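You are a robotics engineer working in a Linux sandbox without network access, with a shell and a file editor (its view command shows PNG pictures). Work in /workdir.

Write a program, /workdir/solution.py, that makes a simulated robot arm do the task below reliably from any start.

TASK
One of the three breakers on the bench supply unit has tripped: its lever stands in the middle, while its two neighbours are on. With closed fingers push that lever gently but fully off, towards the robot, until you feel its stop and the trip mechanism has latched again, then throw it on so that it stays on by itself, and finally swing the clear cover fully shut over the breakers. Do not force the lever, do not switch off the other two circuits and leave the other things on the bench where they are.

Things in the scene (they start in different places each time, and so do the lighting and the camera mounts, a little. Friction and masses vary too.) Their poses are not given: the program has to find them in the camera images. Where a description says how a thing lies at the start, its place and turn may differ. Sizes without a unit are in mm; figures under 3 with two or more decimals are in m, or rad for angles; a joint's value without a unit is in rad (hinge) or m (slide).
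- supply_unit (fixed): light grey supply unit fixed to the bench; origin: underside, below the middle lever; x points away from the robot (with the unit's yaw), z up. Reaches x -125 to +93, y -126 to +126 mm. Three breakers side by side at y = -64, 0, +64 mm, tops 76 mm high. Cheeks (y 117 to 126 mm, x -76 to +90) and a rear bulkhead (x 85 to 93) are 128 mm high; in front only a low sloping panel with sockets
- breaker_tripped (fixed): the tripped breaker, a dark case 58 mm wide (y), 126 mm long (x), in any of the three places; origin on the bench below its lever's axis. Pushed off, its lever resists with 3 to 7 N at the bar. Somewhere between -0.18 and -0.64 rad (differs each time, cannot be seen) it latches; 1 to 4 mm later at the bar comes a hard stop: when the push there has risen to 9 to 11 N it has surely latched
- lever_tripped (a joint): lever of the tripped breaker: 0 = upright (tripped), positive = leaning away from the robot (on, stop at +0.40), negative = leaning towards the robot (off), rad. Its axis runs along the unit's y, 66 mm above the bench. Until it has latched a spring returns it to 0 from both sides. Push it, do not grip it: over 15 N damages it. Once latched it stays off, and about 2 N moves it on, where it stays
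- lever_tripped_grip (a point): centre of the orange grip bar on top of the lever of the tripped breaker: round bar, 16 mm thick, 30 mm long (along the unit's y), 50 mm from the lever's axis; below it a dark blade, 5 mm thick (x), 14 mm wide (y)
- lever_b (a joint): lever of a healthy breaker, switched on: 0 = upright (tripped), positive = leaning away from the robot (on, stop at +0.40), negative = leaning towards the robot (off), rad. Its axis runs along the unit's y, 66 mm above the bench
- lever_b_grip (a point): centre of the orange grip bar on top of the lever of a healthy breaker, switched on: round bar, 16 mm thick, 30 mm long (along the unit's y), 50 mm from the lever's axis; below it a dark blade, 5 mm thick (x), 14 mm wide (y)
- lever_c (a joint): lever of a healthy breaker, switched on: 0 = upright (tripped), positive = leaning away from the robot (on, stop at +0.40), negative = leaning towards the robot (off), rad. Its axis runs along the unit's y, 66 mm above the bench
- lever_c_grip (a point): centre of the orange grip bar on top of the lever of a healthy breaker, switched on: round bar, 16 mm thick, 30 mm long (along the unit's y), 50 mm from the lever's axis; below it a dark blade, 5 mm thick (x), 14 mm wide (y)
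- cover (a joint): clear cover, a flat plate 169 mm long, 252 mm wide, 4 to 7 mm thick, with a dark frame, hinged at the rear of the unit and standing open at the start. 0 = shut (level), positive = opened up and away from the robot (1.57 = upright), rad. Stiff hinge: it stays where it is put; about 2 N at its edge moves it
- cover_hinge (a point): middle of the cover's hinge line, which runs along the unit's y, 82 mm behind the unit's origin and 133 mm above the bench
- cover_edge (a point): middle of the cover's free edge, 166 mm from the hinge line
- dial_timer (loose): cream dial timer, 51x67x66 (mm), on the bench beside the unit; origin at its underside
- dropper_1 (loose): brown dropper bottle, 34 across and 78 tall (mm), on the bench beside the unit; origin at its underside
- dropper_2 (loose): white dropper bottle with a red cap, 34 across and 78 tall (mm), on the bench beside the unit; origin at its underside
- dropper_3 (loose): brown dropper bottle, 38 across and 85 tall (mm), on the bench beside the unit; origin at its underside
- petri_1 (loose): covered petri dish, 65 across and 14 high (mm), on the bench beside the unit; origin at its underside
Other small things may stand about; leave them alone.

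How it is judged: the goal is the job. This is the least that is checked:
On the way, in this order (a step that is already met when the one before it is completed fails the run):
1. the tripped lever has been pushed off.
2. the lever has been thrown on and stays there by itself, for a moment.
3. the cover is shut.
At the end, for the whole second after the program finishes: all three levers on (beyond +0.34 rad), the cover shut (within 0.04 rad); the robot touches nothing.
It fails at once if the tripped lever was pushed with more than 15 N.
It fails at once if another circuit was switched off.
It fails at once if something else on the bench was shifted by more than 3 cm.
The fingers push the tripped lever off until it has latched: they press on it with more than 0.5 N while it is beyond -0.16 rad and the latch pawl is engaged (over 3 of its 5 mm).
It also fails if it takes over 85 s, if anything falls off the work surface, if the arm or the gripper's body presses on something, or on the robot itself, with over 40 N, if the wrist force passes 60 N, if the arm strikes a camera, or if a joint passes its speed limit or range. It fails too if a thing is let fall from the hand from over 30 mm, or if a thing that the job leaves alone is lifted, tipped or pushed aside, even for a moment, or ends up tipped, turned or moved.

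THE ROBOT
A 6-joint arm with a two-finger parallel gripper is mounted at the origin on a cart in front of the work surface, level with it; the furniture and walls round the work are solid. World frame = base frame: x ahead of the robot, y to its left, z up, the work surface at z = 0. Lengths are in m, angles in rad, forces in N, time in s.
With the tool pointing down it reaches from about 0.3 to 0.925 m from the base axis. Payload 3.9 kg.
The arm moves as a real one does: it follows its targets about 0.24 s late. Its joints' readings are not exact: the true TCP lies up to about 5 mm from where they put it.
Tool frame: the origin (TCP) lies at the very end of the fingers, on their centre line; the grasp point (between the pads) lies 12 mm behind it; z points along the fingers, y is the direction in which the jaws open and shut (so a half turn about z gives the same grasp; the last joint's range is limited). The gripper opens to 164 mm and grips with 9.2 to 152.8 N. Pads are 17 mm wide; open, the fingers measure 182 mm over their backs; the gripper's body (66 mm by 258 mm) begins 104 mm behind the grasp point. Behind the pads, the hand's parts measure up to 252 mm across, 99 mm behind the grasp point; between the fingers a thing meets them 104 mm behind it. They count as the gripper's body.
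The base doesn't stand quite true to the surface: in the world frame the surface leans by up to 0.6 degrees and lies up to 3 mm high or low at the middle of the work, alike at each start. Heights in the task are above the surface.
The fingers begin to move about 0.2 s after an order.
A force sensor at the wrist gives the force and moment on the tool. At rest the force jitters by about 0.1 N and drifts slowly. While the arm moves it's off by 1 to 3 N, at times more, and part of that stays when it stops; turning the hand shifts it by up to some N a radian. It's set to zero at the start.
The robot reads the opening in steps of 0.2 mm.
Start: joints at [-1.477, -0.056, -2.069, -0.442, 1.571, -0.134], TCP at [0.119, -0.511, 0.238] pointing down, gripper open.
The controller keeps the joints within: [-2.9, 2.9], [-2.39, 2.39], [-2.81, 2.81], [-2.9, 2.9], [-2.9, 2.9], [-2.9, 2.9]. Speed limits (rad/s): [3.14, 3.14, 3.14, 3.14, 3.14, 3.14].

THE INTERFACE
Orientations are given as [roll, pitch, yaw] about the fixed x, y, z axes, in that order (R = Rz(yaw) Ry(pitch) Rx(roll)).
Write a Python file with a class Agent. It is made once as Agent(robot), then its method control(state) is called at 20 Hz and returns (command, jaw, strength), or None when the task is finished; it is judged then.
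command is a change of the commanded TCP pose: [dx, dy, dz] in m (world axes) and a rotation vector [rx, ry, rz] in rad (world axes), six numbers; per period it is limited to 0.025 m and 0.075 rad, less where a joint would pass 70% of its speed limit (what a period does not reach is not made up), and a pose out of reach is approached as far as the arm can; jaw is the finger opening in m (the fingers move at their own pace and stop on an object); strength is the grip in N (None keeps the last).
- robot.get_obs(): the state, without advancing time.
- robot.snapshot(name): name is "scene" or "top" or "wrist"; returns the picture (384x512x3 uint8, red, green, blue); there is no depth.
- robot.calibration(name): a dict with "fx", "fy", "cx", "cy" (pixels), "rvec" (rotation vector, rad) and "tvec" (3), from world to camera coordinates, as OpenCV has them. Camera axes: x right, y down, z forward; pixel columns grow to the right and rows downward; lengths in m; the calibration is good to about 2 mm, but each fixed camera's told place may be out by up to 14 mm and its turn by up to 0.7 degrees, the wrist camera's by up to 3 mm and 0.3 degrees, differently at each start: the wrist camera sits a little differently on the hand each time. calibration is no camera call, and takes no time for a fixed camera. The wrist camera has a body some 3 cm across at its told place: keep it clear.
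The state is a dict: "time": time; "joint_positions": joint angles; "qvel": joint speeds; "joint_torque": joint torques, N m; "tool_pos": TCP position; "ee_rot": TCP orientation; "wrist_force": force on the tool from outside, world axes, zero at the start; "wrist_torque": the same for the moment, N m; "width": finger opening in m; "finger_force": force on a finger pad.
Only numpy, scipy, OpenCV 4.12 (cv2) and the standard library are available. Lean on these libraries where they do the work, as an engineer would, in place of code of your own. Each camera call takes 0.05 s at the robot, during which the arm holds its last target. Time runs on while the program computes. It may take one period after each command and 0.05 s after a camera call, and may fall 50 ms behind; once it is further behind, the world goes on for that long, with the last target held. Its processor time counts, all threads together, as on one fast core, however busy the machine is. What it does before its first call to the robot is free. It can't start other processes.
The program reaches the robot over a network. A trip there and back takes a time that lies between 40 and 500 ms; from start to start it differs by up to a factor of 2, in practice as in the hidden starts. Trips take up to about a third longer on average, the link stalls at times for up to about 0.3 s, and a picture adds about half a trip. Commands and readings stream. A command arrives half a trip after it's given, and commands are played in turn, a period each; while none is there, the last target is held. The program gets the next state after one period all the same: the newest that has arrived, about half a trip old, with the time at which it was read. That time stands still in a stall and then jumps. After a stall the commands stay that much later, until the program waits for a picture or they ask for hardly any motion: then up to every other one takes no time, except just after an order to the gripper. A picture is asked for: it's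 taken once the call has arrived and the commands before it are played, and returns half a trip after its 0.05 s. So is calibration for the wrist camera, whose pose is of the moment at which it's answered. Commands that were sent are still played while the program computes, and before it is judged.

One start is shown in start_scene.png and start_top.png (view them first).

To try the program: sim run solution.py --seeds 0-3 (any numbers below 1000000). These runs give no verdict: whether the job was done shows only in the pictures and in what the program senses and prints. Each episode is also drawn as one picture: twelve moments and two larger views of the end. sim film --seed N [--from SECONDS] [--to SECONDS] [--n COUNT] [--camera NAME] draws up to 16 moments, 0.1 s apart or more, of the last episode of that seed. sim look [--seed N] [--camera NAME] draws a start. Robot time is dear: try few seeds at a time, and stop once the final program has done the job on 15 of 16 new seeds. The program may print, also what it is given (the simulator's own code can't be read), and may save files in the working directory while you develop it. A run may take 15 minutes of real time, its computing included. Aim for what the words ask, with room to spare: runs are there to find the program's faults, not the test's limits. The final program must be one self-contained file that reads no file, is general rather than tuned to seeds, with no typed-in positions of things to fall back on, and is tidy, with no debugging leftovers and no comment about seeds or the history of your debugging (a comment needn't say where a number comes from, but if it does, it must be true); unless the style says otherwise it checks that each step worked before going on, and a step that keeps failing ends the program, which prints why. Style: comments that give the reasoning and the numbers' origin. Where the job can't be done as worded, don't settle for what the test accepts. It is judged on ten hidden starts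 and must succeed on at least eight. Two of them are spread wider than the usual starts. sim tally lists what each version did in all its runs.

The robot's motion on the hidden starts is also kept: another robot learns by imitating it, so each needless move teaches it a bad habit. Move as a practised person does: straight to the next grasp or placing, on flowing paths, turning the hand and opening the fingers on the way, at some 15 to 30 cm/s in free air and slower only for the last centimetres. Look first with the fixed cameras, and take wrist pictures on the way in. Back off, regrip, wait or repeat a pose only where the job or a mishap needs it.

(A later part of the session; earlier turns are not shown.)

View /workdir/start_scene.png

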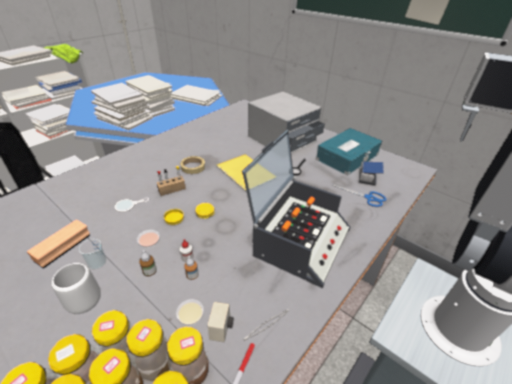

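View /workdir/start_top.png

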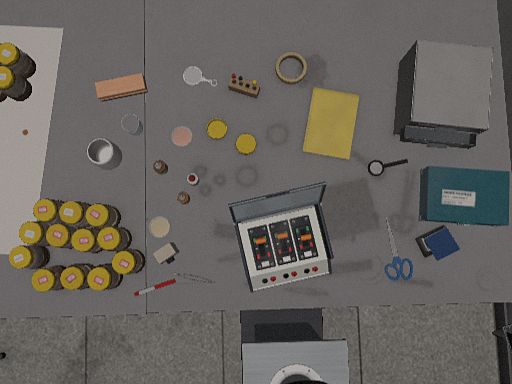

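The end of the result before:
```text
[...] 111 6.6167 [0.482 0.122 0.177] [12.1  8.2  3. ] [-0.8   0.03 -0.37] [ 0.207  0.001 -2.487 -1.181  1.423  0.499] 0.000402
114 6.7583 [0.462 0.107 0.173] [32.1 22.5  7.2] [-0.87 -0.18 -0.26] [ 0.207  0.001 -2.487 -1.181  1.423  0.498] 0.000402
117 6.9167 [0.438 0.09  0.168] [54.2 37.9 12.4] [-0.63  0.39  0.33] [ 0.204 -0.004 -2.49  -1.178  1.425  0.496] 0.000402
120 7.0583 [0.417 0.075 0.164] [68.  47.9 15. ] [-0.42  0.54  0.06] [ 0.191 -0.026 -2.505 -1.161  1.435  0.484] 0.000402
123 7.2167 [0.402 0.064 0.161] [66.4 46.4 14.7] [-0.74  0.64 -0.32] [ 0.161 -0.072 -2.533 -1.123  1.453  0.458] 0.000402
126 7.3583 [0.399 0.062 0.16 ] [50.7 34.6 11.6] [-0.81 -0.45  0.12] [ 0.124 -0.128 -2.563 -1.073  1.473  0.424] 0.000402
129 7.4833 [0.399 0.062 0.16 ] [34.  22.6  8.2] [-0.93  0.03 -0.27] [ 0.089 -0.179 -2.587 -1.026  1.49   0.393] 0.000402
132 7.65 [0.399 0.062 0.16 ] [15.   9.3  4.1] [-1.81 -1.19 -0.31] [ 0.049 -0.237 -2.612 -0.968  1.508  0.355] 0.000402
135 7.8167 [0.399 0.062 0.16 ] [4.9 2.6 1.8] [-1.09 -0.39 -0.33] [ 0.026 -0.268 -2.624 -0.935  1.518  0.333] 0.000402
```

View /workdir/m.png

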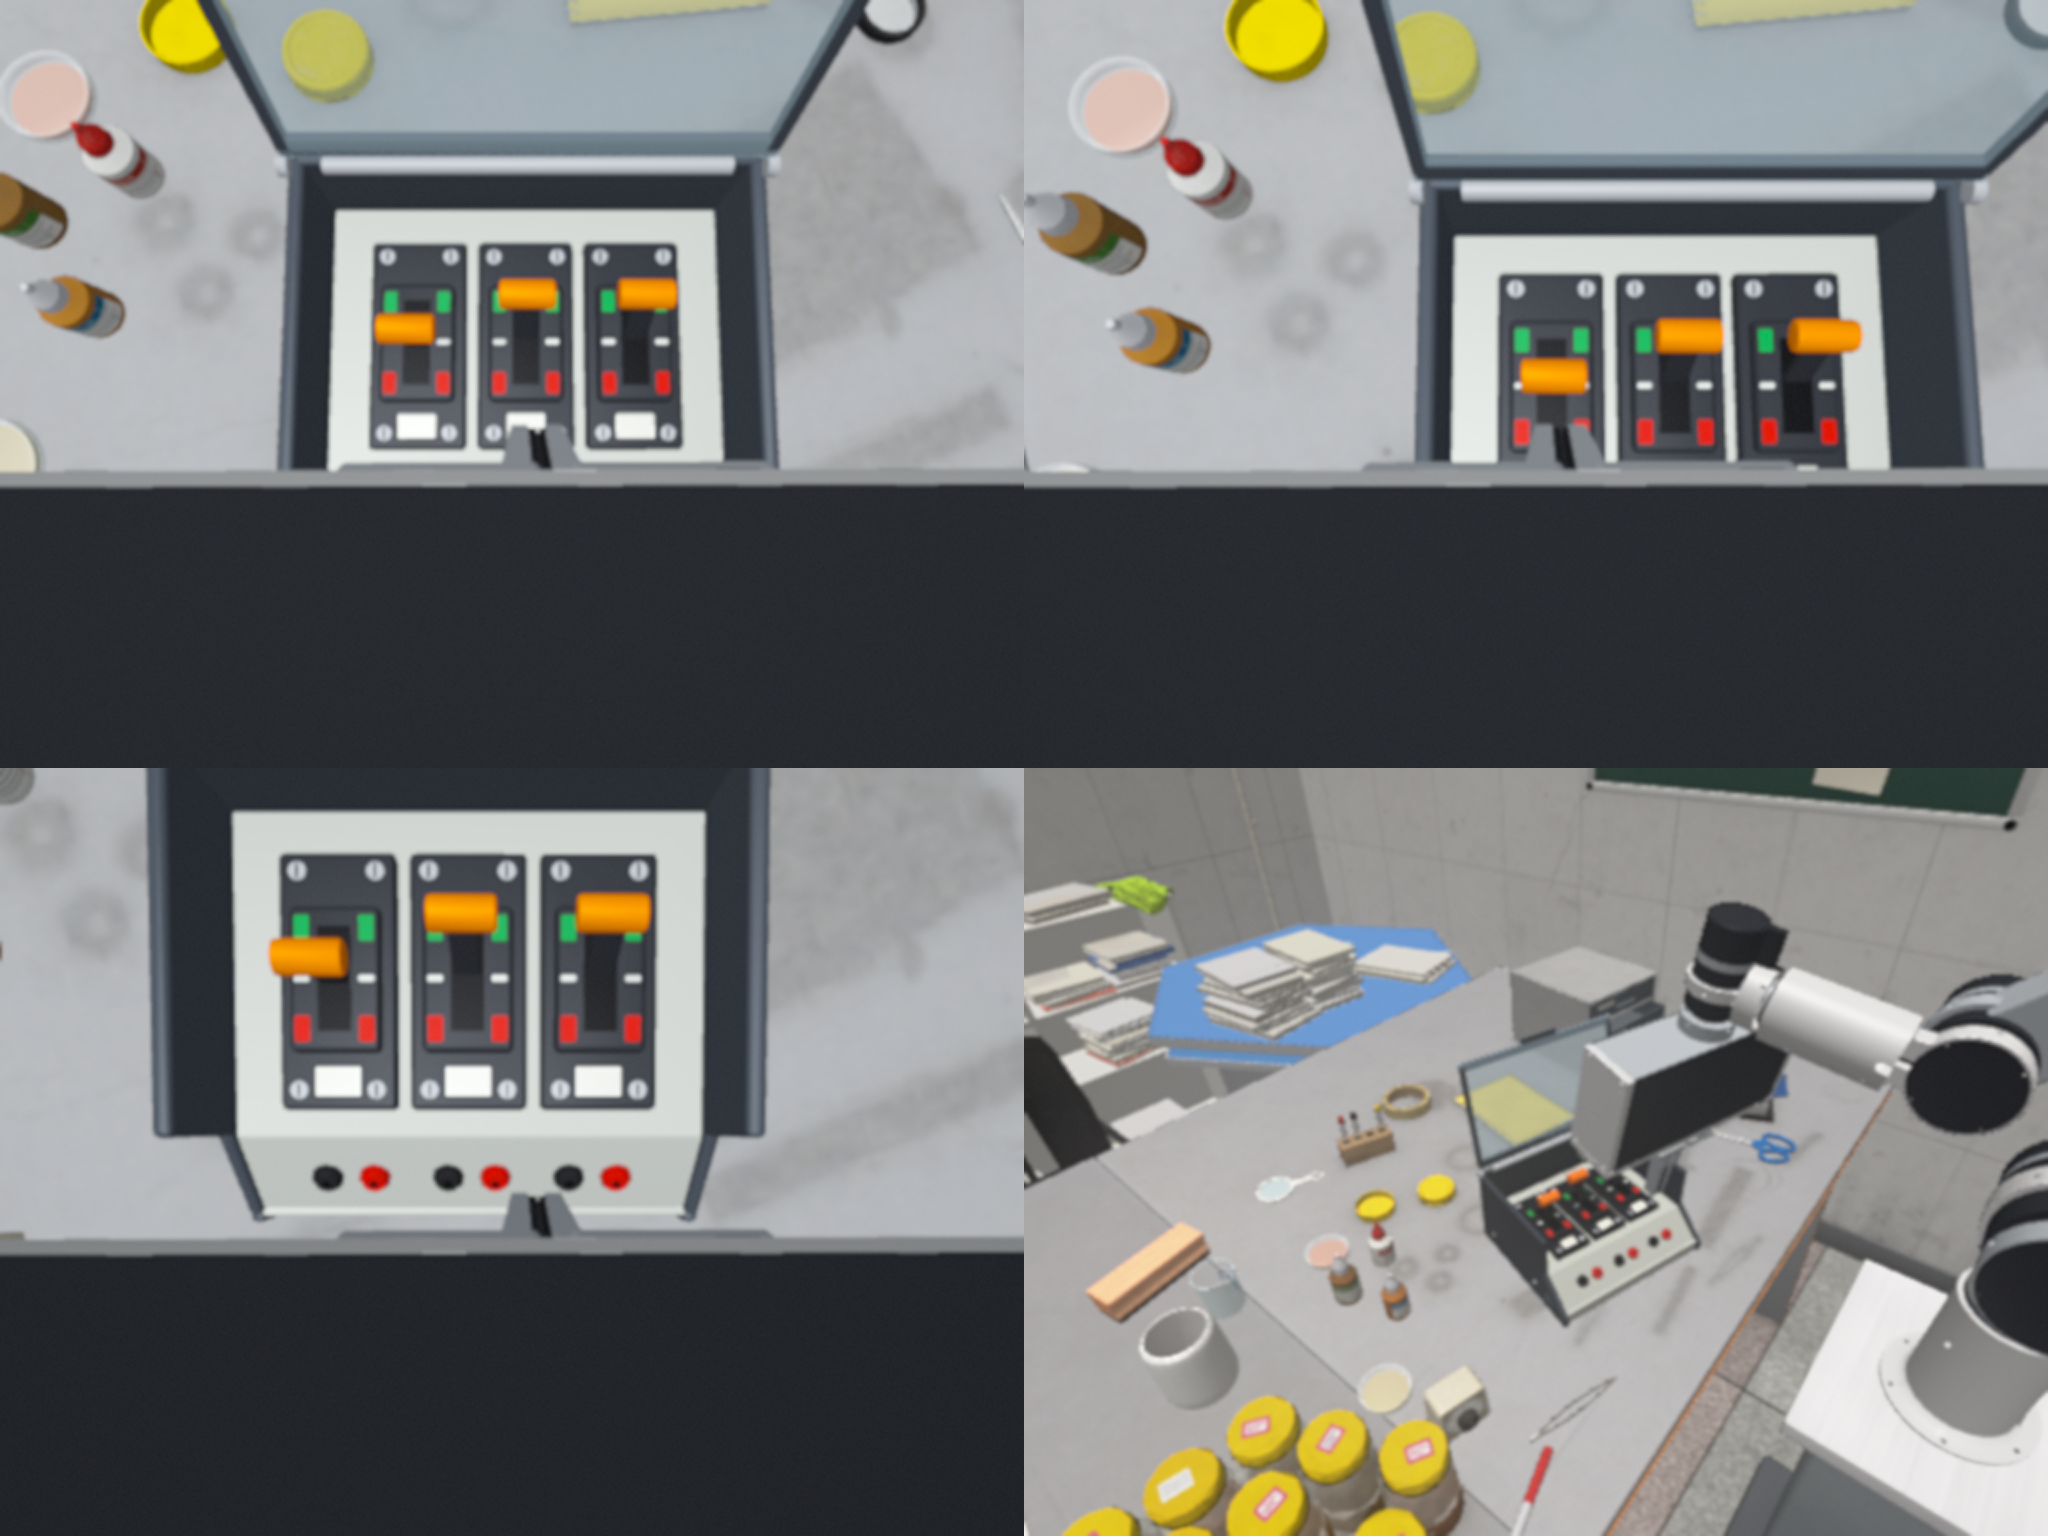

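```bash
cd /workdir; cat > v3.py <<'E'
import pickle,cv2,numpy as np
from scipy.optimize import least_squares
from scipy.spatial.transform import Rotation as Ro
np.set_printoptions(precision=4,suppress=True,linewidth=200)
L,P=pickle.load(open('d/p1.pkl','rb'))
def proj(c,X):
    q=np.atleast_2d(X)@cv2.Rodrigues(c['rvec'])[0].T+c['tvec']
    return q[:,:2]/q[:,2:]*c['fx']+[c['cx'],c['cy']]
def blobs(m,a,b):
    k,l,st,ce=cv2.connectedComponentsWithStats(m)
    return np.array([ce[i] for i in range(1,k) if a<st[i,4]<b])
F=[]
for im,c,s in P[:3]:
    h=cv2.cvtColor(im,cv2.COLOR_RGB2HSV)
    F.append(dict(o=blobs(cv2.inRange(h,(7,150,110),(23,255,255)),200,2000),r=blobs(cv2.inRange(h,(0,130,130),(5,255,255))|cv2.inRange(h,(172,130,130),(180,255,255)),20,300),w=blobs(cv2.inRange(h,(0,0,150),(180,60,255)),15,500)))
    m=cv2.inRange(h,(7,150,110),(23,255,255))[:,130:]>0; print(np.percentile(h[:,130:][m],[5,50,95],axis=0))
U=Ro.from_euler('z',-.311);o=np.array([.503,.06,0])
def tri(kind,p,tol=22):
    X=o+U.apply(p); ob=[]
    for f,(im,c,s) in zip(F,P):
        u=proj(c,X)[0]; d=np.linalg.norm(f[kind]-u,axis=1)
        if d.min()<tol: ob.append((c,f[kind][d.argmin()]))
    if len(ob)<2: return None,None
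    r=least_squares(lambda X:np.concatenate([proj(c,X)[0]-u for c,u in ob]),X)
    return r.x,r.fun
M=np.array([[0,.064,.116],[.0195,0,.112],[.0195,-.064,.112]])
B=np.array([tri('o',p)[0] for p in M]);print(B,[tri('o',p)[1] for p in M])
r=least_squares(lambda x:(x[:3]+Ro.from_euler('z',x[3]).apply(M)-B).ravel(),[*o,-.3]);print(r.x,r.fun)
o=r.x[:3];U=Ro.from_euler('z',r.x[3])
for f,(im,c,s) in zip(F,P):
    u=proj(c,o+U.apply(M));ob=np.array([f['o'][np.linalg.norm(f['o']-a,axis=1).argmin()] for a in u])
    r=least_squares(lambda x:(proj(c,x[:3]+Ro.from_euler('z',x[3]).apply(M))-ob).ravel(),[*o,-.3]);print('single',r.x,r.fun)
for k,ps in (('w',[(.055,.019,.076),(.055,-.019,.076),(-.055,.019,.076),(-.055,-.019,.076),(-.05,0,.076),(0,.016,.08),(0,-.016,.08)]),('r',[(-.025,.016,.08),(-.025,-.016,.08)])):
  for p in ps:
    for y in (.064,0,-.064):
        X,f=tri(k,np.array(p)+[0,y,0],7)
        if X is not None: print(k,y,(U.inv().apply(X-o)-[0,y,0])*1e3,np.abs(f).max().round(2),len(f))
# sockets: ray hits
im,c,s=P[2];R=cv2.Rodrigues(c['rvec'])[0];oc=-R.T@c['tvec']
for u in F[2]['r'][-3:]:
    d=R.T@np.r_[(u-[c['cx'],c['cy']])/c['fx'],1]
    print([U.inv().apply(oc+d*(z+o[2]-oc[2])/d[2]-o)*1e3 for z in (.04,.05)])
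# kinematics
Q=np.array([s['joint_positions'] for s,c in L]);X=np.array([s['tool_pos'] for s,c in L]);E=Ro.from_euler('xyz',[s['ee_rot'] for s,c in L])
np.savez('d/kin.npz',Q=Q,X=X,E=E.as_matrix())
import itertools
def fk(q,a):
    R1=Ro.from_euler('z',q[:,0]);R2=R1*Ro.from_euler('y',q[:,1]);R3=R2*Ro.from_euler('y',-q[:,2]);R4=R3*Ro.from_euler('y',q[:,3]);R5=R4*Ro.from_euler('z',q[:,4])
    return [0,0,a[0]]+R1.apply([0,a[1],0])+R2.apply([0,0,a[2]])+R3.apply([0,0,a[3]])+R4.apply([0,0,a[4]])+R5.apply([0,-a[5],0]),R5
r=least_squares(lambda a:(fk(Q,a)[0]-X).ravel(),[.2,0,.4,.4,.1,.3]);print(r.x,np.abs(r.fun).max())
R5=fk(Q,r.x)[1]
for i in (0,60,120): print((R5[i].inv()*E[i]).as_matrix(),Q[i,5])
cv2.imwrite('m.png',cv2.resize(P[2][0][190:250,230:310,::-1],None,fx=10,fy=10,interpolation=cv2.INTER_CUBIC))
s=P[2][2];Rt=Ro.from_euler('xyz',s['ee_rot'])
print(proj(P[2][1],s['tool_pos']+Rt.apply([[0,0,0],[.0085,0,0],[.0085,.009,0],[.0085,-.009,0]])))
E
python3 v3.py
```

View /workdir/m.png

View /workdir/pics/film_7_0.png

```text
[[ 12. 172. 146.]
 [ 18. 255. 236.]
 [ 20. 255. 255.]]
[[ 13. 187. 161.]
 [ 18. 255. 238.]
 [ 20. 255. 255.]]
[[ 13.  191.9 145. ]
 [ 18.  255.  234. ]
 [ 20.  255.  255. ]]
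[[ 0.5234  0.1212  0.1154]
 [ 0.5221  0.0544  0.1129]
 [ 0.5032 -0.008   0.1088]] [array([ 0.6605, -0.2725, -0.2263,  0.0461, -0.3228,  0.185 ]), array([ 0.0067,  0.0747, -0.0122, -0.0073,  0.0057, -0.0507]), array([ 0.4438, -0.0746,  0.0789, -0.3392, -0.4253,  0.3426])]
[ 0.5038  0.0598 -0.001  -0.3058] [-0.0003 -0.0004 -0.0003  0.0003 -0.0005 -0.0019 -0.      0.0009  0.0022]
single [ 0.5033  0.0606  0.0019 -0.3091] [ 0.0773 -0.0772 -0.181   0.1366  0.1025 -0.0581]
single [ 0.5038  0.06   -0.0012 -0.3111] [ 0.0911 -0.0085 -0.1881 -0.0073  0.0952  0.0159]
single [ 0.5033  0.0598  0.0013 -0.3101] [-0.3128  0.0991  0.6665 -0.0985 -0.3502 -0.0017]
w 0.064 [52.6305 19.5103 71.5645] 0.27 6
w 0 [52.3981 19.2267 71.3711] 0.38 6
w -0.064 [52.224  18.8237 70.9381] 0.47 6
w 0.064 [ 52.6717 -18.5514  70.9132] 0.24 6
w 0 [ 52.3279 -18.9655  70.9912] 0.33 6
w -0.064 [ 52.1631 -19.4425  70.4291] 0.37 6
w 0.064 [-53.7538  20.6788  70.2716] 0.0 4
w 0 [-53.91    20.1734  67.7322] 0.0 4
w -0.064 [-53.962   18.6148  63.3727] 0.05 4
w 0.064 [-53.8649 -17.7014  70.1745] 0.07 4
w -0.064 [-54.0337 -20.9841  61.3467] 0.06 4
w 0.064 [-49.7783   1.4996  69.6545] 0.13 4
w 0 [-48.3422   1.479   57.2973] 1.3 4
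w -0.064 [-50.2548  -0.2967  65.9698] 0.08 4
w 0 [-0.6784 16.0193 76.2816] 0.33 6
w -0.064 [-1.0811 15.5589 77.5315] 0.32 6
w 0.064 [ -0.049  -14.4223  74.3235] 0.08 4
w 0 [ -1.0363 -15.0201  78.1561] 0.39 6
w -0.064 [ -1.1899 -15.458   77.2578] 0.3 6
r 0.064 [-24.6493  16.1827  79.4972] 0.19 6
r 0 [-24.7701  16.2326  77.3276] 0.31 6
r -0.064 [-25.0822  15.7423  77.2337] 0.29 6
r 0.064 [-22.588  -14.7219  72.8804] 3.2 6
r 0 [-24.8287 -15.493   76.0269] 0.37 6
r -0.064 [-25.0273 -15.6039  76.5971] 0.43 6
[array([-100.1533,   54.1636,   40.    ]), array([-99.3153,  52.0623,  50.    ])]
[array([-100.4273,  -11.5631,   40.    ]), array([-99.5818, -11.8541,  50.    ])]
[array([-100.773 ,  -77.1627,   40.    ]), array([-99.918 , -75.6469,  50.    ])]
[0.2735 0.0702 0.423  0.3556 0.2226 0.3053] 8.405096063590634e-11
[[ 0.1338 -0.991   0.    ]
 [-0.     -0.     -1.    ]
 [ 0.991   0.1338 -0.    ]] -0.13423076741409
[[-0.2515 -0.9679 -0.    ]
 [-0.      0.     -1.    ]
 [ 0.9679 -0.2515 -0.    ]] 0.25425421278116683
[[-0.4653 -0.8852  0.    ]
 [-0.     -0.     -1.    ]
 [ 0.8852 -0.4653 -0.    ]] 0.48395214775620765
[[267.5959 218.7582]
 [267.6742 207.4052]
 [280.1365 207.4093]
 [255.2122 207.4011]]
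```

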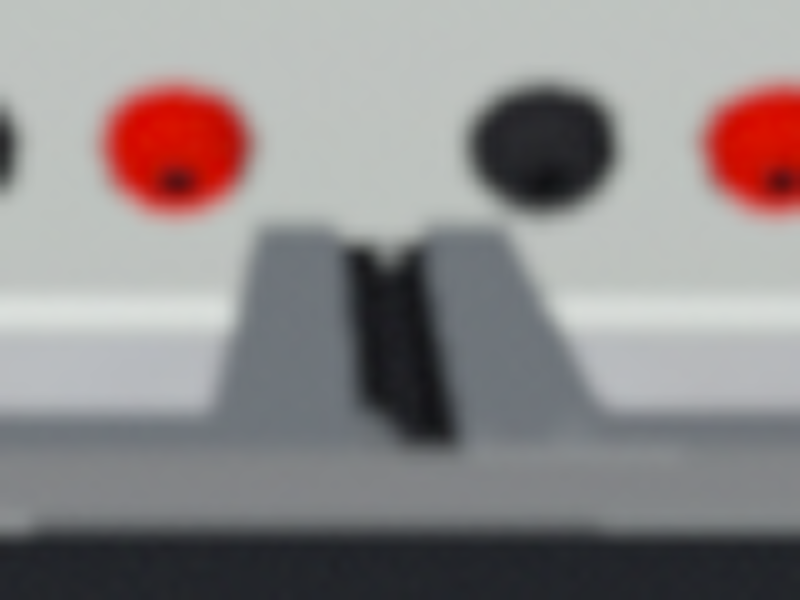

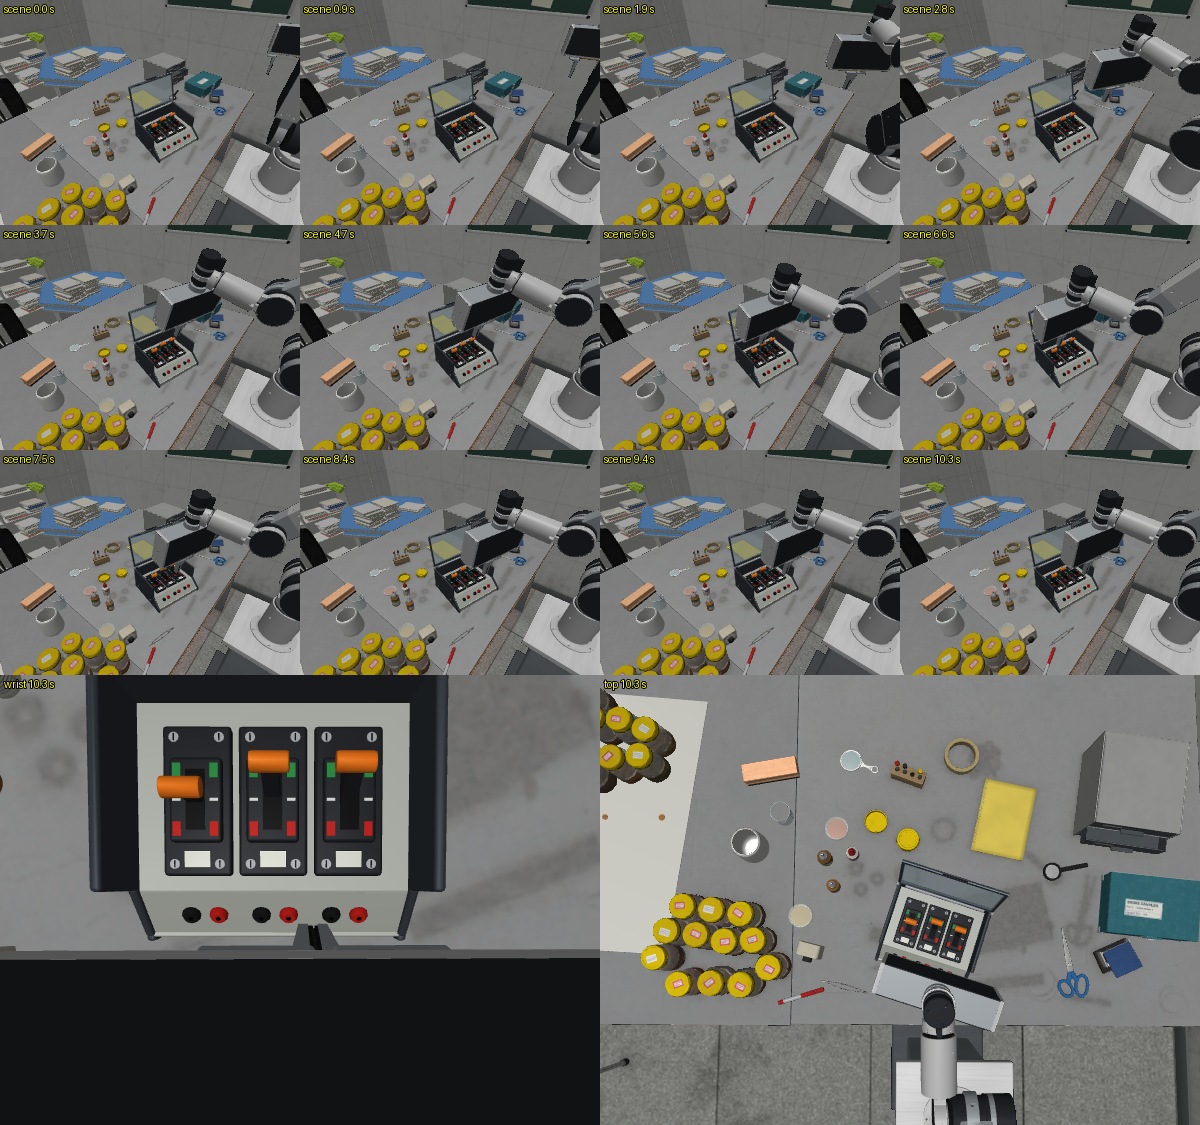

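```bash
cd /workdir; cat > part_a.py <<'E'
"""Reset the tripped breaker of the bench supply unit and shut the cover.

Plan: find the unit with the fixed cameras, refine it with a wrist picture on
the way in, push the lever off by feel, hop over it, throw it on, and sweep the
cover shut.  The fingers stay closed and the hand keeps one orientation.

Unless noted, points are in the unit's frame (x away from the robot, y along
the lever axes, z up), in m.
"""
import itertools
from dataclasses import dataclass

import cv2
import numpy as np
from scipy.interpolate import BSpline
from scipy.ndimage import map_coordinates
from scipy.optimize import least_squares
from scipy.spatial.distance import cdist
from scipy.spatial.transform import Rotation

PERIOD = 0.05

# --- The unit, from the task description -------------------------------------
PLACES = (-0.064, 0.0, 0.064)
AXIS_HEIGHT = 0.066
LEVER_LENGTH = 0.050
BAR_RADIUS = 0.008
LEVER_ON = 0.40
HINGE = np.array([0.082, 0.0, 0.133])
COVER_LENGTH = 0.166
COVER_HALF_WIDTH = 0.126

# --- Markings of one breaker place, measured in wrist pictures ---------------
# The bars alone fit two poses 17 degrees apart (left or right lever tripped),
# so the markings are needed to tell them apart.
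RED_MARKS = [(-0.025, 0.016, 0.077), (-0.025, -0.016, 0.077)]
RED_SOCKET = [(-0.100, -0.012, 0.046)]
REAR_SCREWS = [(0.0525, 0.019, 0.071), (0.0525, -0.019, 0.071)]

# Per colour: OpenCV HSV ranges, and the least and most area of a blob in mm^2.
# The bars' hue is about 11 in the fixed cameras and up to 20 in the brighter
# wrist camera; a bar shows 16 x 30 = 480 mm^2.
COLOURS = {
    "orange": ([((7, 140, 90), (24, 255, 255))], 200, 1000),
    "red": ([((0, 120, 70), (5, 255, 255)), ((170, 120, 70), (180, 255, 255))], 30, 400),
    "pale": ([((0, 0, 140), (180, 70, 255))], 30, 160),
}


class Failure(Exception):
    """A step cannot be done; the message says why."""


# =============================================================================
# Geometry
# =============================================================================
@dataclass
class Unit:
    """Pose of the supply unit, and the y of its tripped breaker."""
    origin: np.ndarray
    yaw: float
    place: float

    @property
    def turn(self):
        return cv2.Rodrigues(np.array([0.0, 0.0, self.yaw]))[0]

    def to_world(self, points):
        return np.asarray(points) @ self.turn.T + self.origin

    def from_world(self, points):
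        return (np.asarray(points) - self.origin) @ self.turn


def bar_centre(place, angle):
    return np.array([LEVER_LENGTH * np.sin(angle), place,
                     AXIS_HEIGHT + LEVER_LENGTH * np.cos(angle)])


def cover_axes(angle):
    """Unit vectors from the hinge to the free edge, and out of the cover's top."""
    c, s = np.cos(angle), np.sin(angle)
    return np.array([-c, 0.0, s]), np.array([s, 0.0, c])


def landmarks(place, close_up):
    """Landmarks by colour.  Only the wrist camera resolves the screws; only the
    fixed cameras see the sockets, which the hand hides from the wrist camera."""
    def at_each_place(points):
        return np.array([np.add(p, (0, y, 0)) for y in PLACES for p in points])

    bars = np.array([bar_centre(y, 0.0 if y == place else LEVER_ON) for y in PLACES])
    if close_up:
        return {"orange": bars, "red": at_each_place(RED_MARKS),
                "pale": at_each_place(REAR_SCREWS)}
    return {"orange": bars, "red": at_each_place(RED_MARKS + RED_SOCKET)}


# =============================================================================
# Vision
# =============================================================================
class View:
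    """One picture with its calibration."""

    def __init__(self, robot, name):
        self.close_up = name == "wrist"
        self.image = robot.snapshot(name)
        cal = robot.calibration(name)
        self.rotation = cv2.Rodrigues(np.asarray(cal["rvec"], float))[0]
        self.position = -self.rotation.T @ np.ravel(cal["tvec"])
        self.focal = np.array([cal["fx"], cal["fy"]])
        self.centre = np.array([cal["cx"], cal["cy"]])

    def project(self, points):
        local = (points - self.position) @ self.rotation.T
        return local[..., :2] / local[..., 2:] * self.focal + self.centre

    def at_height(self, pixels, z):
        """World points at height z seen at the pixels, and their depths."""
        rays = np.c_[(pixels - self.centre) / self.focal, np.ones(len(pixels))] @ self.rotation
        depth = (z - self.position[2]) / rays[:, 2]
        return self.position + rays * depth[:, None], depth

    def blobs(self, colour):
        """Pixel centres of the blobs of a colour that have a landmark's size."""
        ranges, least, most = COLOURS[colour]
        hsv = cv2.cvtColor(self.image, cv2.COLOR_RGB2HSV)
        mask = np.bitwise_or.reduce([cv2.inRange(hsv, low, high) for low, high in ranges])
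        _, _, stats, centres = cv2.connectedComponentsWithStats(mask)
        _, depth = self.at_height(centres[1:], AXIS_HEIGHT + LEVER_LENGTH / 2)
        area = stats[1:, cv2.CC_STAT_AREA] * (1000 * depth) ** 2 / self.focal.prod()
        return centres[1:][(depth > 0) & (area > least) & (area < most)]


def unit_guesses(view, bar_pixels):
    """Poses that put the two outer bars on a pair of orange blobs."""
    points, _ = view.at_height(bar_pixels, bar_centre(0.0, LEVER_ON)[2])
    for right, left in itertools.permutations(points, 2):
        span = left - right
        # The outer bars are 128 mm apart, and the unit faces the robot.
        if span[1] < 0 or abs(np.linalg.norm(span) - 0.128) > 0.018:
            continue
        for place in PLACES:
            bars = landmarks(place, False)["orange"]
            model = bars[2] - bars[0]
            yaw = np.arctan2(span[1], span[0]) - np.arctan2(model[1], model[0])
            unit = Unit(np.zeros(3), yaw, place)
            unit.origin[:2] = ((left + right) / 2 - unit.to_world((bars[0] + bars[2]) / 2))[:2]
            yield unit


def match_landmarks(view, unit, blobs, tolerance):
    """The landmarks that have a blob within the tolerance (m), and those blobs."""
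    limit = tolerance * view.focal[0] / np.linalg.norm(view.position - unit.origin)
    points, pixels = [], []
    for colour, model in landmarks(unit.place, view.close_up).items():
        if len(blobs[colour]):
            gaps = cdist(view.project(unit.to_world(model)), blobs[colour])
            near = gaps.min(axis=1) < limit
            points.extend(model[near])
            pixels.extend(blobs[colour][gaps.argmin(axis=1)[near]])
    return np.array(points), np.array(pixels)


def fit_unit(view, guess, points, pixels):
    """Least-squares pose.  Only a close view shows the height (by scale) better
    than the 3 mm to which the bench's is known."""
    def build(v):
        return Unit(np.array([v[0], v[1], v[3] if view.close_up else 0.0]), v[2], guess.place)

    start = [*guess.origin[:2], guess.yaw, guess.origin[2]][:4 if view.close_up else 3]
    fit = least_squares(lambda v: (view.project(build(v).to_world(points)) - pixels).ravel(),
                        start, loss="soft_l1", f_scale=0.5)
    return build(fit.x)


def find_unit(view):
    """The unit with one lever tripped, as this view shows it, or None."""
    blobs = {colour: view.blobs(colour) for colour in landmarks(0.0, view.close_up)}
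    unit = max(unit_guesses(view, blobs["orange"]), default=None,
               key=lambda guess: len(match_landmarks(view, guess, blobs, 0.008)[0]))
    if unit is None:
        return None
    for tolerance in (0.008, 0.004):
        points, pixels = match_landmarks(view, unit, blobs, tolerance)
        # A guess matches two blobs by construction; seven are no accident.
        if len(points) < 7:
            return None
        unit = fit_unit(view, unit, points, pixels)
    return unit


def lever_angle(view, unit, place):
    """A lever's angle, from the orange blob on its arc, or None if it is hidden."""
    angles = np.arange(-0.85, 0.55, 0.005)
    arc = view.project(unit.to_world([bar_centre(place, a) for a in angles]))
    gaps = cdist(arc, view.blobs("orange"))
    # 8 pixels are about 8 mm in the wrist camera; the next arc is 64 mm away.
    if gaps.size == 0 or gaps.min() > 8:
        return None
    return angles[gaps.min(axis=1).argmin()]


def cover_angle(sightings):
    """The angle at which the cover's frame lies best on thin dark lines.

    Each view comes with the unit as fitted in that same view, so the camera's
    mounting error cancels."""
    angles = np.arange(-0.1, 2.5, 0.01)
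    # The frame's centre line runs about 3 mm inside the cover's outline.
    side = COVER_HALF_WIDTH - 0.003
    frame = [(r, y) for r in np.linspace(0.04, COVER_LENGTH, 20) for y in (-side, side)]
    frame += [(COVER_LENGTH - 0.003, y) for y in np.linspace(-side, side, 40)]
    points = np.array([HINGE + np.array(frame) @ [cover_axes(a)[0], (0, 1, 0)] for a in angles])
    score = np.zeros(len(angles))
    for view, unit in sightings:
        grey = cv2.cvtColor(view.image, cv2.COLOR_RGB2GRAY)
        lines = cv2.morphologyEx(grey, cv2.MORPH_BLACKHAT, np.ones((7, 7), np.uint8))
        pixels = view.project(unit.to_world(points))
        # The root favours a line that is there all along over a few very dark spots.
        score += map_coordinates(np.sqrt(lines.astype(np.float32)),
                                 [pixels[..., 1], pixels[..., 0]], order=1).mean(axis=1)
    return angles, score
E
cat > t.py <<'E'
from part_a import *
import pickle,time
class Fake:
    def __init__(s,im,c): s.im,s.c=im,c
    def snapshot(s,n): return s.im
    def calibration(s,n): return s.c
from scipy.signal import find_peaks
def pk(a,s):
    i=find_peaks(s)[0]; i=i[np.argsort(-s[i])][:3]; return [(round(float(a[j]),2),round(float(s[j]),1)) for j in i]
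for s in range(6):
    D=pickle.load(open(f'd/s{s}.pkl','rb'));S=[]
    for n in ('top','scene'):
        t=time.process_time();v=View(Fake(*D[n]),n);u=find_unit(v);t=time.process_time()-t
        b={c:v.blobs(c) for c in COLOURS}
        print(s,n,u,sorted([len(match_landmarks(v,g,b,.008)[0]) for g in unit_guesses(v,b['orange'])])[-3:],len(match_landmarks(v,u,b,.004)[0]),round(t,3),pk(*cover_angle([(v,u)])));S.append((v,u))
    print('   ',pk(*cover_angle(S)))
L,P=pickle.load(open('d/p1.pkl','rb'))
for im,c,s in P[:3]:
    v=View(Fake(im,c),'wrist');u=find_unit(v);b={c:v.blobs(c) for c in COLOURS};X,px=match_landmarks(v,u,b,.004)
    print(u,len(X),np.abs(v.project(u.to_world(X))-px).max(),[lever_angle(v,u,y) for y in PLACES],sorted([len(match_landmarks(v,g,b,.008)[0]) for g in unit_guesses(v,b['orange'])])[-3:])
E
python3 t.py
cat > ik.py <<'E'
import numpy as np
from scipy.optimize import least_squares
from scipy.spatial.transform import Rotation as Ro
a=[0.2735,0.0702,0.423,0.3556,0.2226,0.3053]
def fk(q):
    R1=Ro.from_euler('z',q[0]);R2=R1*Ro.from_euler('y',q[1]);R3=R2*Ro.from_euler('y',-q[2]);R4=R3*Ro.from_euler('y',q[3]);R5=R4*Ro.from_euler('z',q[4])
    s,c=np.sin(q[5]),np.cos(q[5])
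    return [0,0,a[0]]+R1.apply([0,a[1],0])+R2.apply([0,0,a[2]])+R3.apply([0,0,a[3]])+R4.apply([0,0,a[4]])+R5.apply([0,-a[5],0]),R5*Ro.from_matrix([[-s,-c,0],[0,0,-1],[c,-s,0]])
def ik(p,R):
    def f(q):
        x,r=fk(q);return np.r_[x-p,(r*R.inv()).as_rotvec()]
    r=least_squares(f,[0,-.2,-2.4,-.9,1.5,0]);return r.x.round(2),round(r.cost,6)
if __name__=='__main__':
  for t in (0,.15,.3):
    for p in ((.37,0,.095),(.42,0,.095),(.40,0,.18),(.8,.1,.33)):
      print(t,p,[ik(np.array(p),Ro.from_euler('xyz',[np.pi,-t,y])) for y in (0,.6)])
E
python3 ik.py
```

```text
0 top Unit(origin=array([0.5129614 , 0.06271343, 0.        ]), yaw=np.float64(-0.3156545207480521), place=0.064) [3, 4, 12] 12 0.013 [(1.77, 8.1), (1.81, 7.6), (0.51, 6.8)]
0 scene Unit(origin=array([0.49748994, 0.05707512, 0.        ]), yaw=np.float64(-0.3158312704855749), place=0.064) [3, 3, 12] 12 0.01 [(1.75, 6.1), (0.83, 4.7), (0.01, 2.5)]
    [(1.77, 14.1), (1.81, 12.8), (0.83, 8.9)]
1 top Unit(origin=array([0.57788975, 0.02523201, 0.        ]), yaw=np.float64(0.34343777697943095), place=0.0) [4, 4, 12] 12 0.008 [(1.81, 8.5), (1.85, 7.7), (0.51, 7.0)]
1 scene Unit(origin=array([0.58978702, 0.01669235, 0.        ]), yaw=np.float64(0.3409289244363559), place=0.0) [3, 5, 11] 10 0.011 [(1.79, 5.9), (0.14, 4.0), (0.37, 3.1)]
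    [(1.81, 14.2), (0.51, 8.8), (0.14, 8.4)]
2 top Unit(origin=array([ 0.48619953, -0.01846388,  0.        ]), yaw=np.float64(-0.44631462940761296), place=0.064) [3, 4, 12] 12 0.009 [(1.82, 7.5), (1.78, 7.4), (0.48, 6.7)]
2 scene Unit(origin=array([0.46426838, 0.00156775, 0.        ]), yaw=np.float64(-0.45010313453978257), place=0.064) [2, 3, 12] 11 0.013 [(1.66, 4.4), (0.77, 4.3), (0.24, 2.7)]
    [(1.78, 11.5), (1.82, 11.1), (0.76, 8.5)]
3 top Unit(origin=array([ 0.48019963, -0.05755311,  0.        ]), yaw=np.float64(-0.24574914078460833), place=-0.064) [3, 4, 12] 12 0.008 [(1.78, 7.2), (1.74, 6.8), (0.52, 6.6)]
3 scene Unit(origin=array([ 0.48406166, -0.04126716,  0.        ]), yaw=np.float64(-0.24934652417999226), place=-0.064) [5, 6, 7] 11 0.01 [(1.73, 4.9), (0.85, 3.6), (0.03, 2.8)]
    [(1.74, 11.7), (1.78, 11.5), (0.02, 8.0)]
4 top Unit(origin=array([0.54744593, 0.0963433 , 0.        ]), yaw=np.float64(-0.28347953409768223), place=0.0) [4, 4, 12] 12 0.008 [(1.77, 7.0), (1.72, 7.0), (0.48, 5.7)]
4 scene Unit(origin=array([0.55489074, 0.08622367, 0.        ]), yaw=np.float64(-0.2686117109342505), place=0.0) [2, 4, 12] 12 0.013 [(1.74, 5.9), (0.84, 5.9), (-0.0, 2.9)]
    [(1.73, 12.9), (1.77, 12.6), (0.84, 9.1)]
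5 top Unit(origin=array([0.54278201, 0.06780446, 0.        ]), yaw=np.float64(-0.3377425116361594), place=0.064) [3, 4, 12] 12 0.008 [(1.87, 7.3), (1.83, 7.3), (0.44, 5.9)]
5 scene Unit(origin=array([0.55212865, 0.06449133, 0.        ]), yaw=np.float64(-0.3111699202643276), place=0.064) [3, 3, 12] 11 0.009 [(1.82, 6.0), (0.8, 5.4), (2.45, 3.2)]
    [(1.83, 13.3), (1.87, 13.1), (0.8, 8.5)]
Unit(origin=array([5.03745432e-01, 6.04879699e-02, 1.32646427e-04]), yaw=np.float64(-0.3091444951176028), place=0.064) 15 0.4768341678139336 [np.float64(0.40000000000000113), np.float64(0.40500000000000125), np.float64(-0.004999999999999227)] [3, 6, 15]
Unit(origin=array([ 0.50396345,  0.0599783 , -0.00088705]), yaw=np.float64(-0.3102303469775496), place=0.064) 14 0.6273529450379556 [np.float64(0.395000000000001), np.float64(0.395000000000001), np.float64(-0.004999999999999227)] [3, 6, 14]
Unit(origin=array([5.03779597e-01, 5.99835570e-02, 9.76706115e-05]), yaw=np.float64(-0.3111524395281136), place=0.064) 15 0.8863935063374129 [np.float64(0.40000000000000113), np.float64(0.40000000000000113), np.float64(7.771561172376096e-16)] [3, 5, 15]
0 (0.37, 0, 0.095) [(array([-0.19, -0.15, -2.68, -0.96,  1.57, -0.19]), np.float64(0.0)), (array([-0.19, -0.15, -2.68, -0.96,  1.57, -0.79]), np.float64(0.0))]
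0 (0.42, 0, 0.095) [(array([-0.17, -0.01, -2.57, -0.98,  1.57, -0.17]), np.float64(0.0)), (array([-0.17, -0.01, -2.57, -0.98,  1.57, -0.77]), np.float64(0.0))]
0 (0.4, 0, 0.18) [(array([-0.18, -0.31, -2.45, -0.57,  1.57, -0.18]), np.float64(0.0)), (array([-0.18, -0.31, -2.45, -0.57,  1.57, -0.78]), np.float64(0.0))]
0 (0.8, 0.1, 0.33) [(array([ 0.04,  0.56, -1.  ,  0.01,  1.57,  0.04]), np.float64(0.0)), (array([ 0.04,  0.56, -1.  ,  0.01,  1.57, -0.56]), np.float64(0.0))]
0.15 (0.37, 0, 0.095) [(array([-0.22, -0.08, -2.85, -1.34,  1.6 , -0.22]), np.float64(0.0)), (array([-0.29, -0.14, -2.81, -1.19,  1.69, -0.88]), np.float64(0.0))]
0.15 (0.42, 0, 0.095) [(array([-0.19,  0.05, -2.73, -1.35,  1.6 , -0.19]), np.float64(0.0)), (array([-0.25,  0.01, -2.69, -1.23,  1.68, -0.85]), np.float64(0.0))]
0.15 (0.4, 0, 0.18) [(array([-0.2 , -0.37, -2.6 , -0.81,  1.6 , -0.2 ]), np.float64(0.0)), (array([-0.27, -0.37, -2.57, -0.72,  1.68, -0.86]), np.float64(0.0))]
0.15 (0.8, 0.1, 0.33) [(array([ 0.04,  0.46, -1.27, -0.3 ,  1.56,  0.04]), np.float64(0.0)), (array([ 0.01,  0.46, -1.24, -0.26,  1.65, -0.59]), np.float64(0.0))]
0.3 (0.37, 0, 0.095) [(array([-0.25,  0.43, -3.05, -2.2 ,  1.65, -0.24]), np.float64(0.0)), (array([-0.41, -0.02, -2.93, -1.5 ,  1.82, -0.99]), np.float64(0.0))]
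0.3 (0.42, 0, 0.095) [(array([-0.21,  0.3 , -2.89, -1.91,  1.63, -0.21]), np.float64(0.0)), (array([-0.35,  0.11, -2.81, -1.53,  1.81, -0.93]), np.float64(0.0))]
0.3 (0.4, 0, 0.18) [(array([-0.23, -0.37, -2.76, -1.11,  1.64, -0.22]), np.float64(0.0)), (array([-0.37, -0.42, -2.68, -0.87,  1.82, -0.95]), np.float64(0.0))]
0.3 (0.8, 0.1, 0.33) [(array([ 0.04,  0.39, -1.49, -0.61,  1.56,  0.04]), np.float64(0.0)), (array([-0.03,  0.4 , -1.44, -0.52,  1.75, -0.61]), np.float64(0.0))]
```

```bash
cd /workdir; python3 - <<'E'
s=open('part_a.py').read()
s=s.replace("    return angles, score\n","    # Smoothing merges the two peaks of the frame's inner and outer face.\n    return angles[gaussian_filter1d(score, 2).argmax()]\n").replace("import map_coordinates","import gaussian_filter1d, map_coordinates").replace("np.arange(-0.1, 2.5, 0.01)","np.arange(1.1, 2.4, 0.01)")
open('part_a.py','w').write(s)
E
cat > part_b.py <<'E'


def hand_axes(tilt):
    c, s = np.cos(tilt), np.sin(tilt)
    return np.array([c, 0.0, s]), np.array([s, 0.0, -c])

def tip_at_bar(place, angle, side, tilt, reach=0.008, gap=0.0):
    ahead, down = hand_axes(tilt)
    return bar_centre(place, angle) + side * (BAR_RADIUS + 0.0075 + gap) * ahead + reach * down

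def tip_on_cover(angle, gap=0.0):
    along, out = cover_axes(angle)
    if angle > np.pi / 2:
        return HINGE + COVER_LENGTH * along + (0.003 + gap) * out + [0.0075, 0, -0.026]
    return HINGE + (COVER_LENGTH - 0.026) * along + (0.003 + gap) * out + [0.0075, 0, 0]

def curve(*points):
    degree = min(3, len(points) - 1)
    knots = np.r_[[0] * degree, np.linspace(0, 1, len(points) - degree + 1), [1] * degree]
    return BSpline(knots, np.array(points, float), degree)(np.linspace(0, 1, 80))

class Agent:
    def __init__(self, robot):
        self.robot = robot
        self.steps = self.job()

    def control(self, state):
        self.state = state
        try:
            return next(self.steps), 0.0, 40.0
        except Failure as failure:
            print(f"Stopped: {failure}")
        except StopIteration:
            pass
        return None

    @property
    def aim(self):
        return self.unit.from_world(self.target)
    @property
    def tip(self):
        return self.unit.from_world(self.state["tool_pos"])
    @property
    def push(self):
        return -np.asarray(self.state["wrist_force"]) @ self.unit.turn

    def command(self, point, turn=np.zeros(3)):
        step = self.unit.to_world(point) - self.target
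        self.target = self.target + step
        self.attitude = Rotation.from_rotvec(turn) * self.attitude
        return np.r_[step, turn]

    def follow(self, *legs, tilt=None):
        points = np.vstack([p for p, _ in legs])
        speed = np.concatenate([np.broadcast_to(v, len(p)) for p, v in legs])
        along = np.r_[0, np.cumsum(np.linalg.norm(np.diff(points, axis=0), axis=1))]
        speed[[0, -1]] = 0
        speed = np.sqrt((speed ** 2 + 2 * 0.5 * abs(along - along[:, None])).min(axis=1))
        times = np.r_[0, np.cumsum(2 * np.diff(along) / (speed[1:] + speed[:-1] + 1e-9))]
        count = max(1, int(np.ceil(times[-1] / PERIOD)))
        turn = np.zeros(3)
        if tilt is not None:
            turn = (Rotation.from_euler("xyz", [np.pi, -tilt, self.unit.yaw]) * self.attitude.inv()).as_rotvec()
        phase = np.linspace(0, 1, count + 1)
        shares = np.diff(np.sin(np.pi / 2 * np.minimum(phase / 0.75, 1)) ** 2)
        for t, share in zip(phase[1:] * times[-1], shares):
            yield self.command([np.interp(t, times, c) for c in points.T], turn * share)

    def hold(self, n):
        for _ in range(n):
            yield np.zeros(6)

    def settle(self, tol=0.002):
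        for _ in range(30):
            if np.linalg.norm(self.tip - self.aim) < tol:
                return
            yield np.zeros(6)

    def job(self):
        self.target = np.array(self.state["tool_pos"])
        self.attitude = Rotation.from_euler("xyz", self.state["ee_rot"])
        views = [View(self.robot, n) for n in ("top", "scene")]
        S = [(v, find_unit(v)) for v in views]
        cover = cover_angle(S)
        self.unit = Unit(np.mean([u.origin for _, u in S], axis=0), S[0][1].yaw, S[0][1].place)
        y = self.unit.place
        print(self.unit, cover)
        yield from self.follow((curve(self.aim, (-0.07, y - 0.06, 0.24), (-0.04, y, 0.18)), 0.3), tilt=0.1)
        yield from self.settle()
        self.unit = find_unit(View(self.robot, "wrist"))
        print(self.unit)
        p = tip_at_bar(y, 0, 1, 0.1, 0.011, 0.006)
        self.phase='in'
        yield from self.follow((curve(self.aim, p + [0, 0, 0.055], p + [0, 0, 0.03], p), 0.15))
        yield from self.settle(0.001)
        yield from self.hold(6)
        zero = self.push
        self.phase='off'
        a = 0.12
        while a > -0.85:
            f = self.push - zero
            if np.linalg.norm(f) > 9.5: break
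            a -= (0.002 if np.linalg.norm(f) < 7.5 else 0.0007) * PERIOD / 0.05
            yield self.command(tip_at_bar(y, min(a, 0), 1, 0.1, 0.011 + 0.008 * min(a, 0), max(a, 0) * 0.05))
        self.phase='hold'
        yield from self.hold(25)
        print('a', a)
        self.phase='hop'
        q = tip_at_bar(y, a, -1, 0, 0.008, 0.008)
        p = self.aim
        yield from self.follow((curve(p, p + [0.012, 0, 0.008], (p[0] + 0.012, y, 0.14), (q[0], y, 0.14), q + [0, 0, 0.02], q), 0.12), tilt=0.0)
        self.phase='on'
        yield from self.follow(([q] + [tip_at_bar(y, b, -1, 0) for b in np.linspace(a, 0.25, 40)], 0.03))
        yield from self.settle()
        self.phase='up'
        yield from self.follow((curve(self.aim, self.aim + [-0.012, 0, 0.005], (-0.015, y, 0.16)), 0.15))
        yield from self.settle()
        v = View(self.robot, "wrist")
        print([lever_angle(v, self.unit, b) for b in PLACES])
        self.phase='over'
        c = tip_on_cover(cover, 0.02)
        yield from self.follow((curve(self.aim, (0, y, 0.28), (0.03, 0, 0.35), (c[0], 0, 0.35), c + [0, 0, 0.04], c), 0.25))
        self.phase='sweep'
        A = np.linspace(cover, 0.1, 60)
        yield from self.follow(([c] + [tip_on_cover(b) for b in A], 0.08))
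        yield from self.settle()
        self.phase='shut'
        zero = self.push
        while self.aim[2] > 0.126 and (self.push - zero)[2] > -5:
            yield self.command(self.aim - [0, 0, 0.004 * PERIOD])
        yield from self.hold(12)
        self.phase='leave'
        yield from self.follow((curve(self.aim, self.aim + [-0.03, 0, 0.06]), 0.2))
        yield from self.settle()
        View(self.robot, "wrist"); View(self.robot, "scene")
E
cat > dev_tail.py <<'E'


import pickle as _pk, sys as _sys
_Agent = Agent
class _Rec:
    def __init__(s, r): s.r=r; s.pics=[]
    def snapshot(s,n):
        s.im=s.r.snapshot(n); return s.im
    def calibration(s,n):
        c=s.r.calibration(n); s.pics.append((n,s.im,c)); return c
    def get_obs(s): return s.r.get_obs()
class Agent(_Agent):
    def __init__(s, robot):
        super().__init__(_Rec(robot)); s.log=[]
    def control(s, st):
        out=super().control(st)
        g=s.steps; names=[]
        while g is not None and getattr(g,'gi_frame',None) is not None:
            names.append(g.__name__); g=g.gi_yieldfrom
        s.log.append((st,s.target.copy(),getattr(s,'phase','/'.join(names[1:]))))
        if out is None:
            f='d/r_%d.pkl'%int(abs(s.robot.pics[0][2]['tvec'][0])*1e7); print('log',f)
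            _pk.dump((s.log,s.robot.pics,(s.unit.origin,s.unit.yaw,s.unit.place)),open(f,'wb'))
        return out
E
cat > show.py <<'E'
import pickle,sys,numpy as np
from part_a import *
np.set_printoptions(precision=2,suppress=True,linewidth=200,floatmode='fixed')
L,P,u=pickle.load(open(sys.argv[1],'rb'));u=Unit(*u);n=int(sys.argv[2])
for i,(s,t,ph) in enumerate(L):
    if i%n==0 and ph and (len(sys.argv)<4 or any(k in ph for k in sys.argv[3:])): print('%.2f'%s['time'],ph,u.from_world(t)[::2]*1e3,u.from_world(s['tool_pos'])*1e3,-s['wrist_force']@u.turn)
E
cat part_a.py part_b.py dev_tail.py > dev.py; sim run dev.py --seeds 0; python3 show.py d/r_1539073.pkl 4; python3 -c "import matplotlib"
```

```text
seed 0: stopped at 39.49 s: the force at the wrist passed 60 N (39.49 s)
  peaks (forces smoothed over 0.04 s; joint_speed as a share of its limit): {'wrist_N': 60.2, 'joint_speed': 0.28}
  printed:
    Unit(origin=array([0.50522567, 0.05989428, 0.        ]), yaw=np.float64(-0.3156545207480521), place=0.064) 1.7700000000000007
    Unit(origin=array([5.03811570e-01, 5.99704176e-02, 6.93823178e-05]), yaw=np.float64(-0.31033172194833725), place=0.064)
    a -0.4731000000000004
    [np.float64(0.38500000000000123), np.float64(0.3800000000000011), np.float64(0.19500000000000084)]
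seed 0 drawn, picture: /workdir/pics/film_8_0.png
1 run
Traceback (most recent call last):
  File "/workdir/show.py", line 4, in <module>
    L,P,u=pickle.load(open(sys.argv[1],'rb'));u=Unit(*u);n=int(sys.argv[2])
                      ~~~~^^^^^^^^^^^^^^^^^^
FileNotFoundError: [Errno 2] No such file or directory: 'd/r_1539073.pkl'
Traceback (most recent call last):
  File "<string>", line 1, in <module>
    import matplotlib
ModuleNotFoundError: No module named 'matplotlib'
```

View /workdir/pics/film_8_0.png

```bash
cd /workdir; sim film --seed 0 --from 33 --to 39.5 --n 12
```

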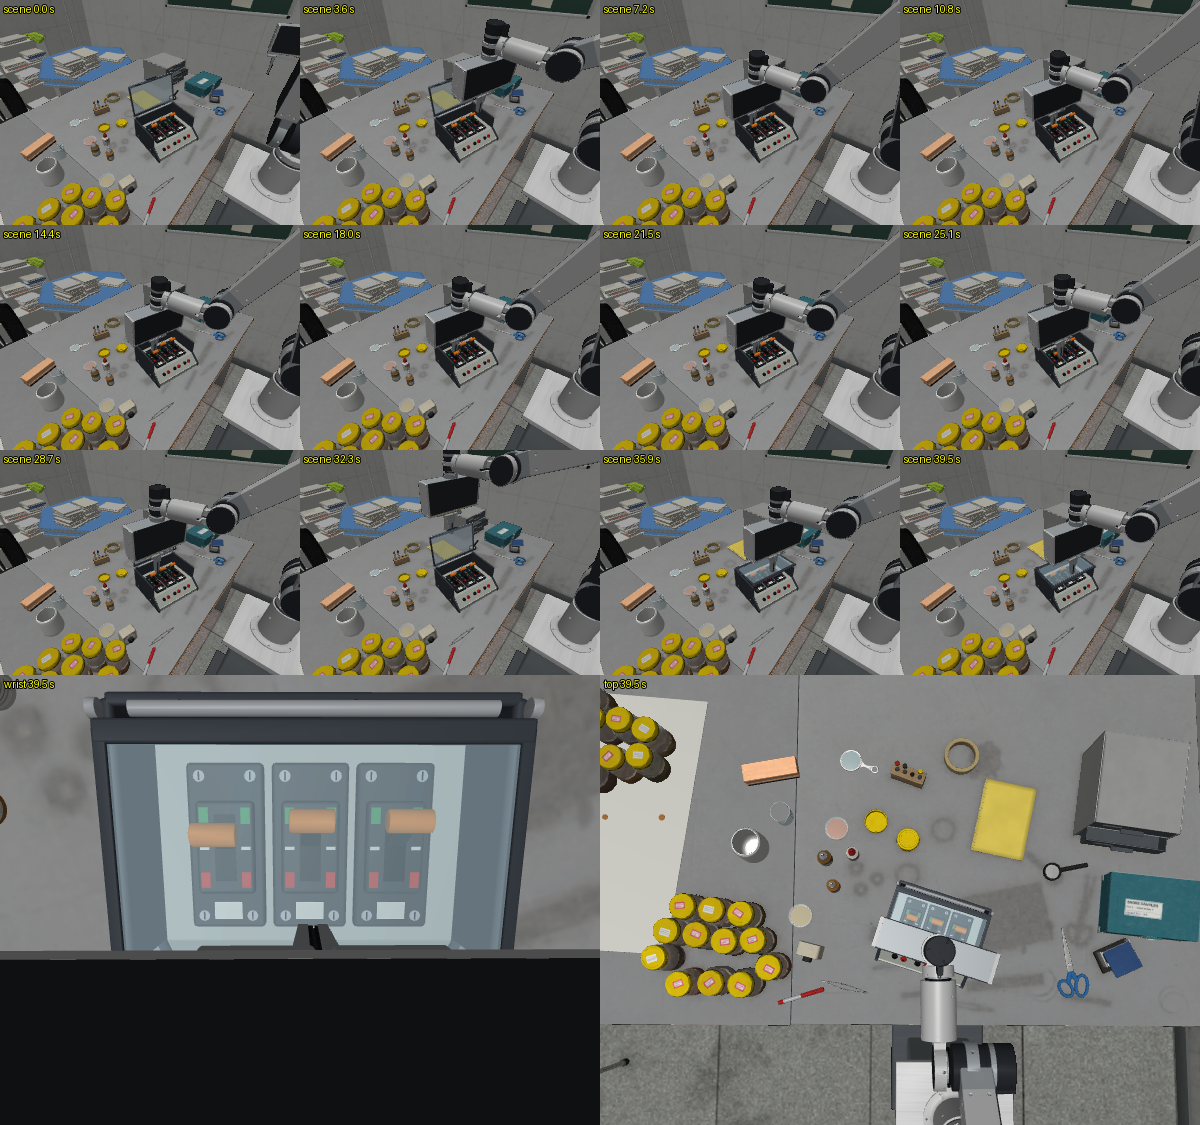

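```text
picture: /workdir/pics/part_0_0.png
```

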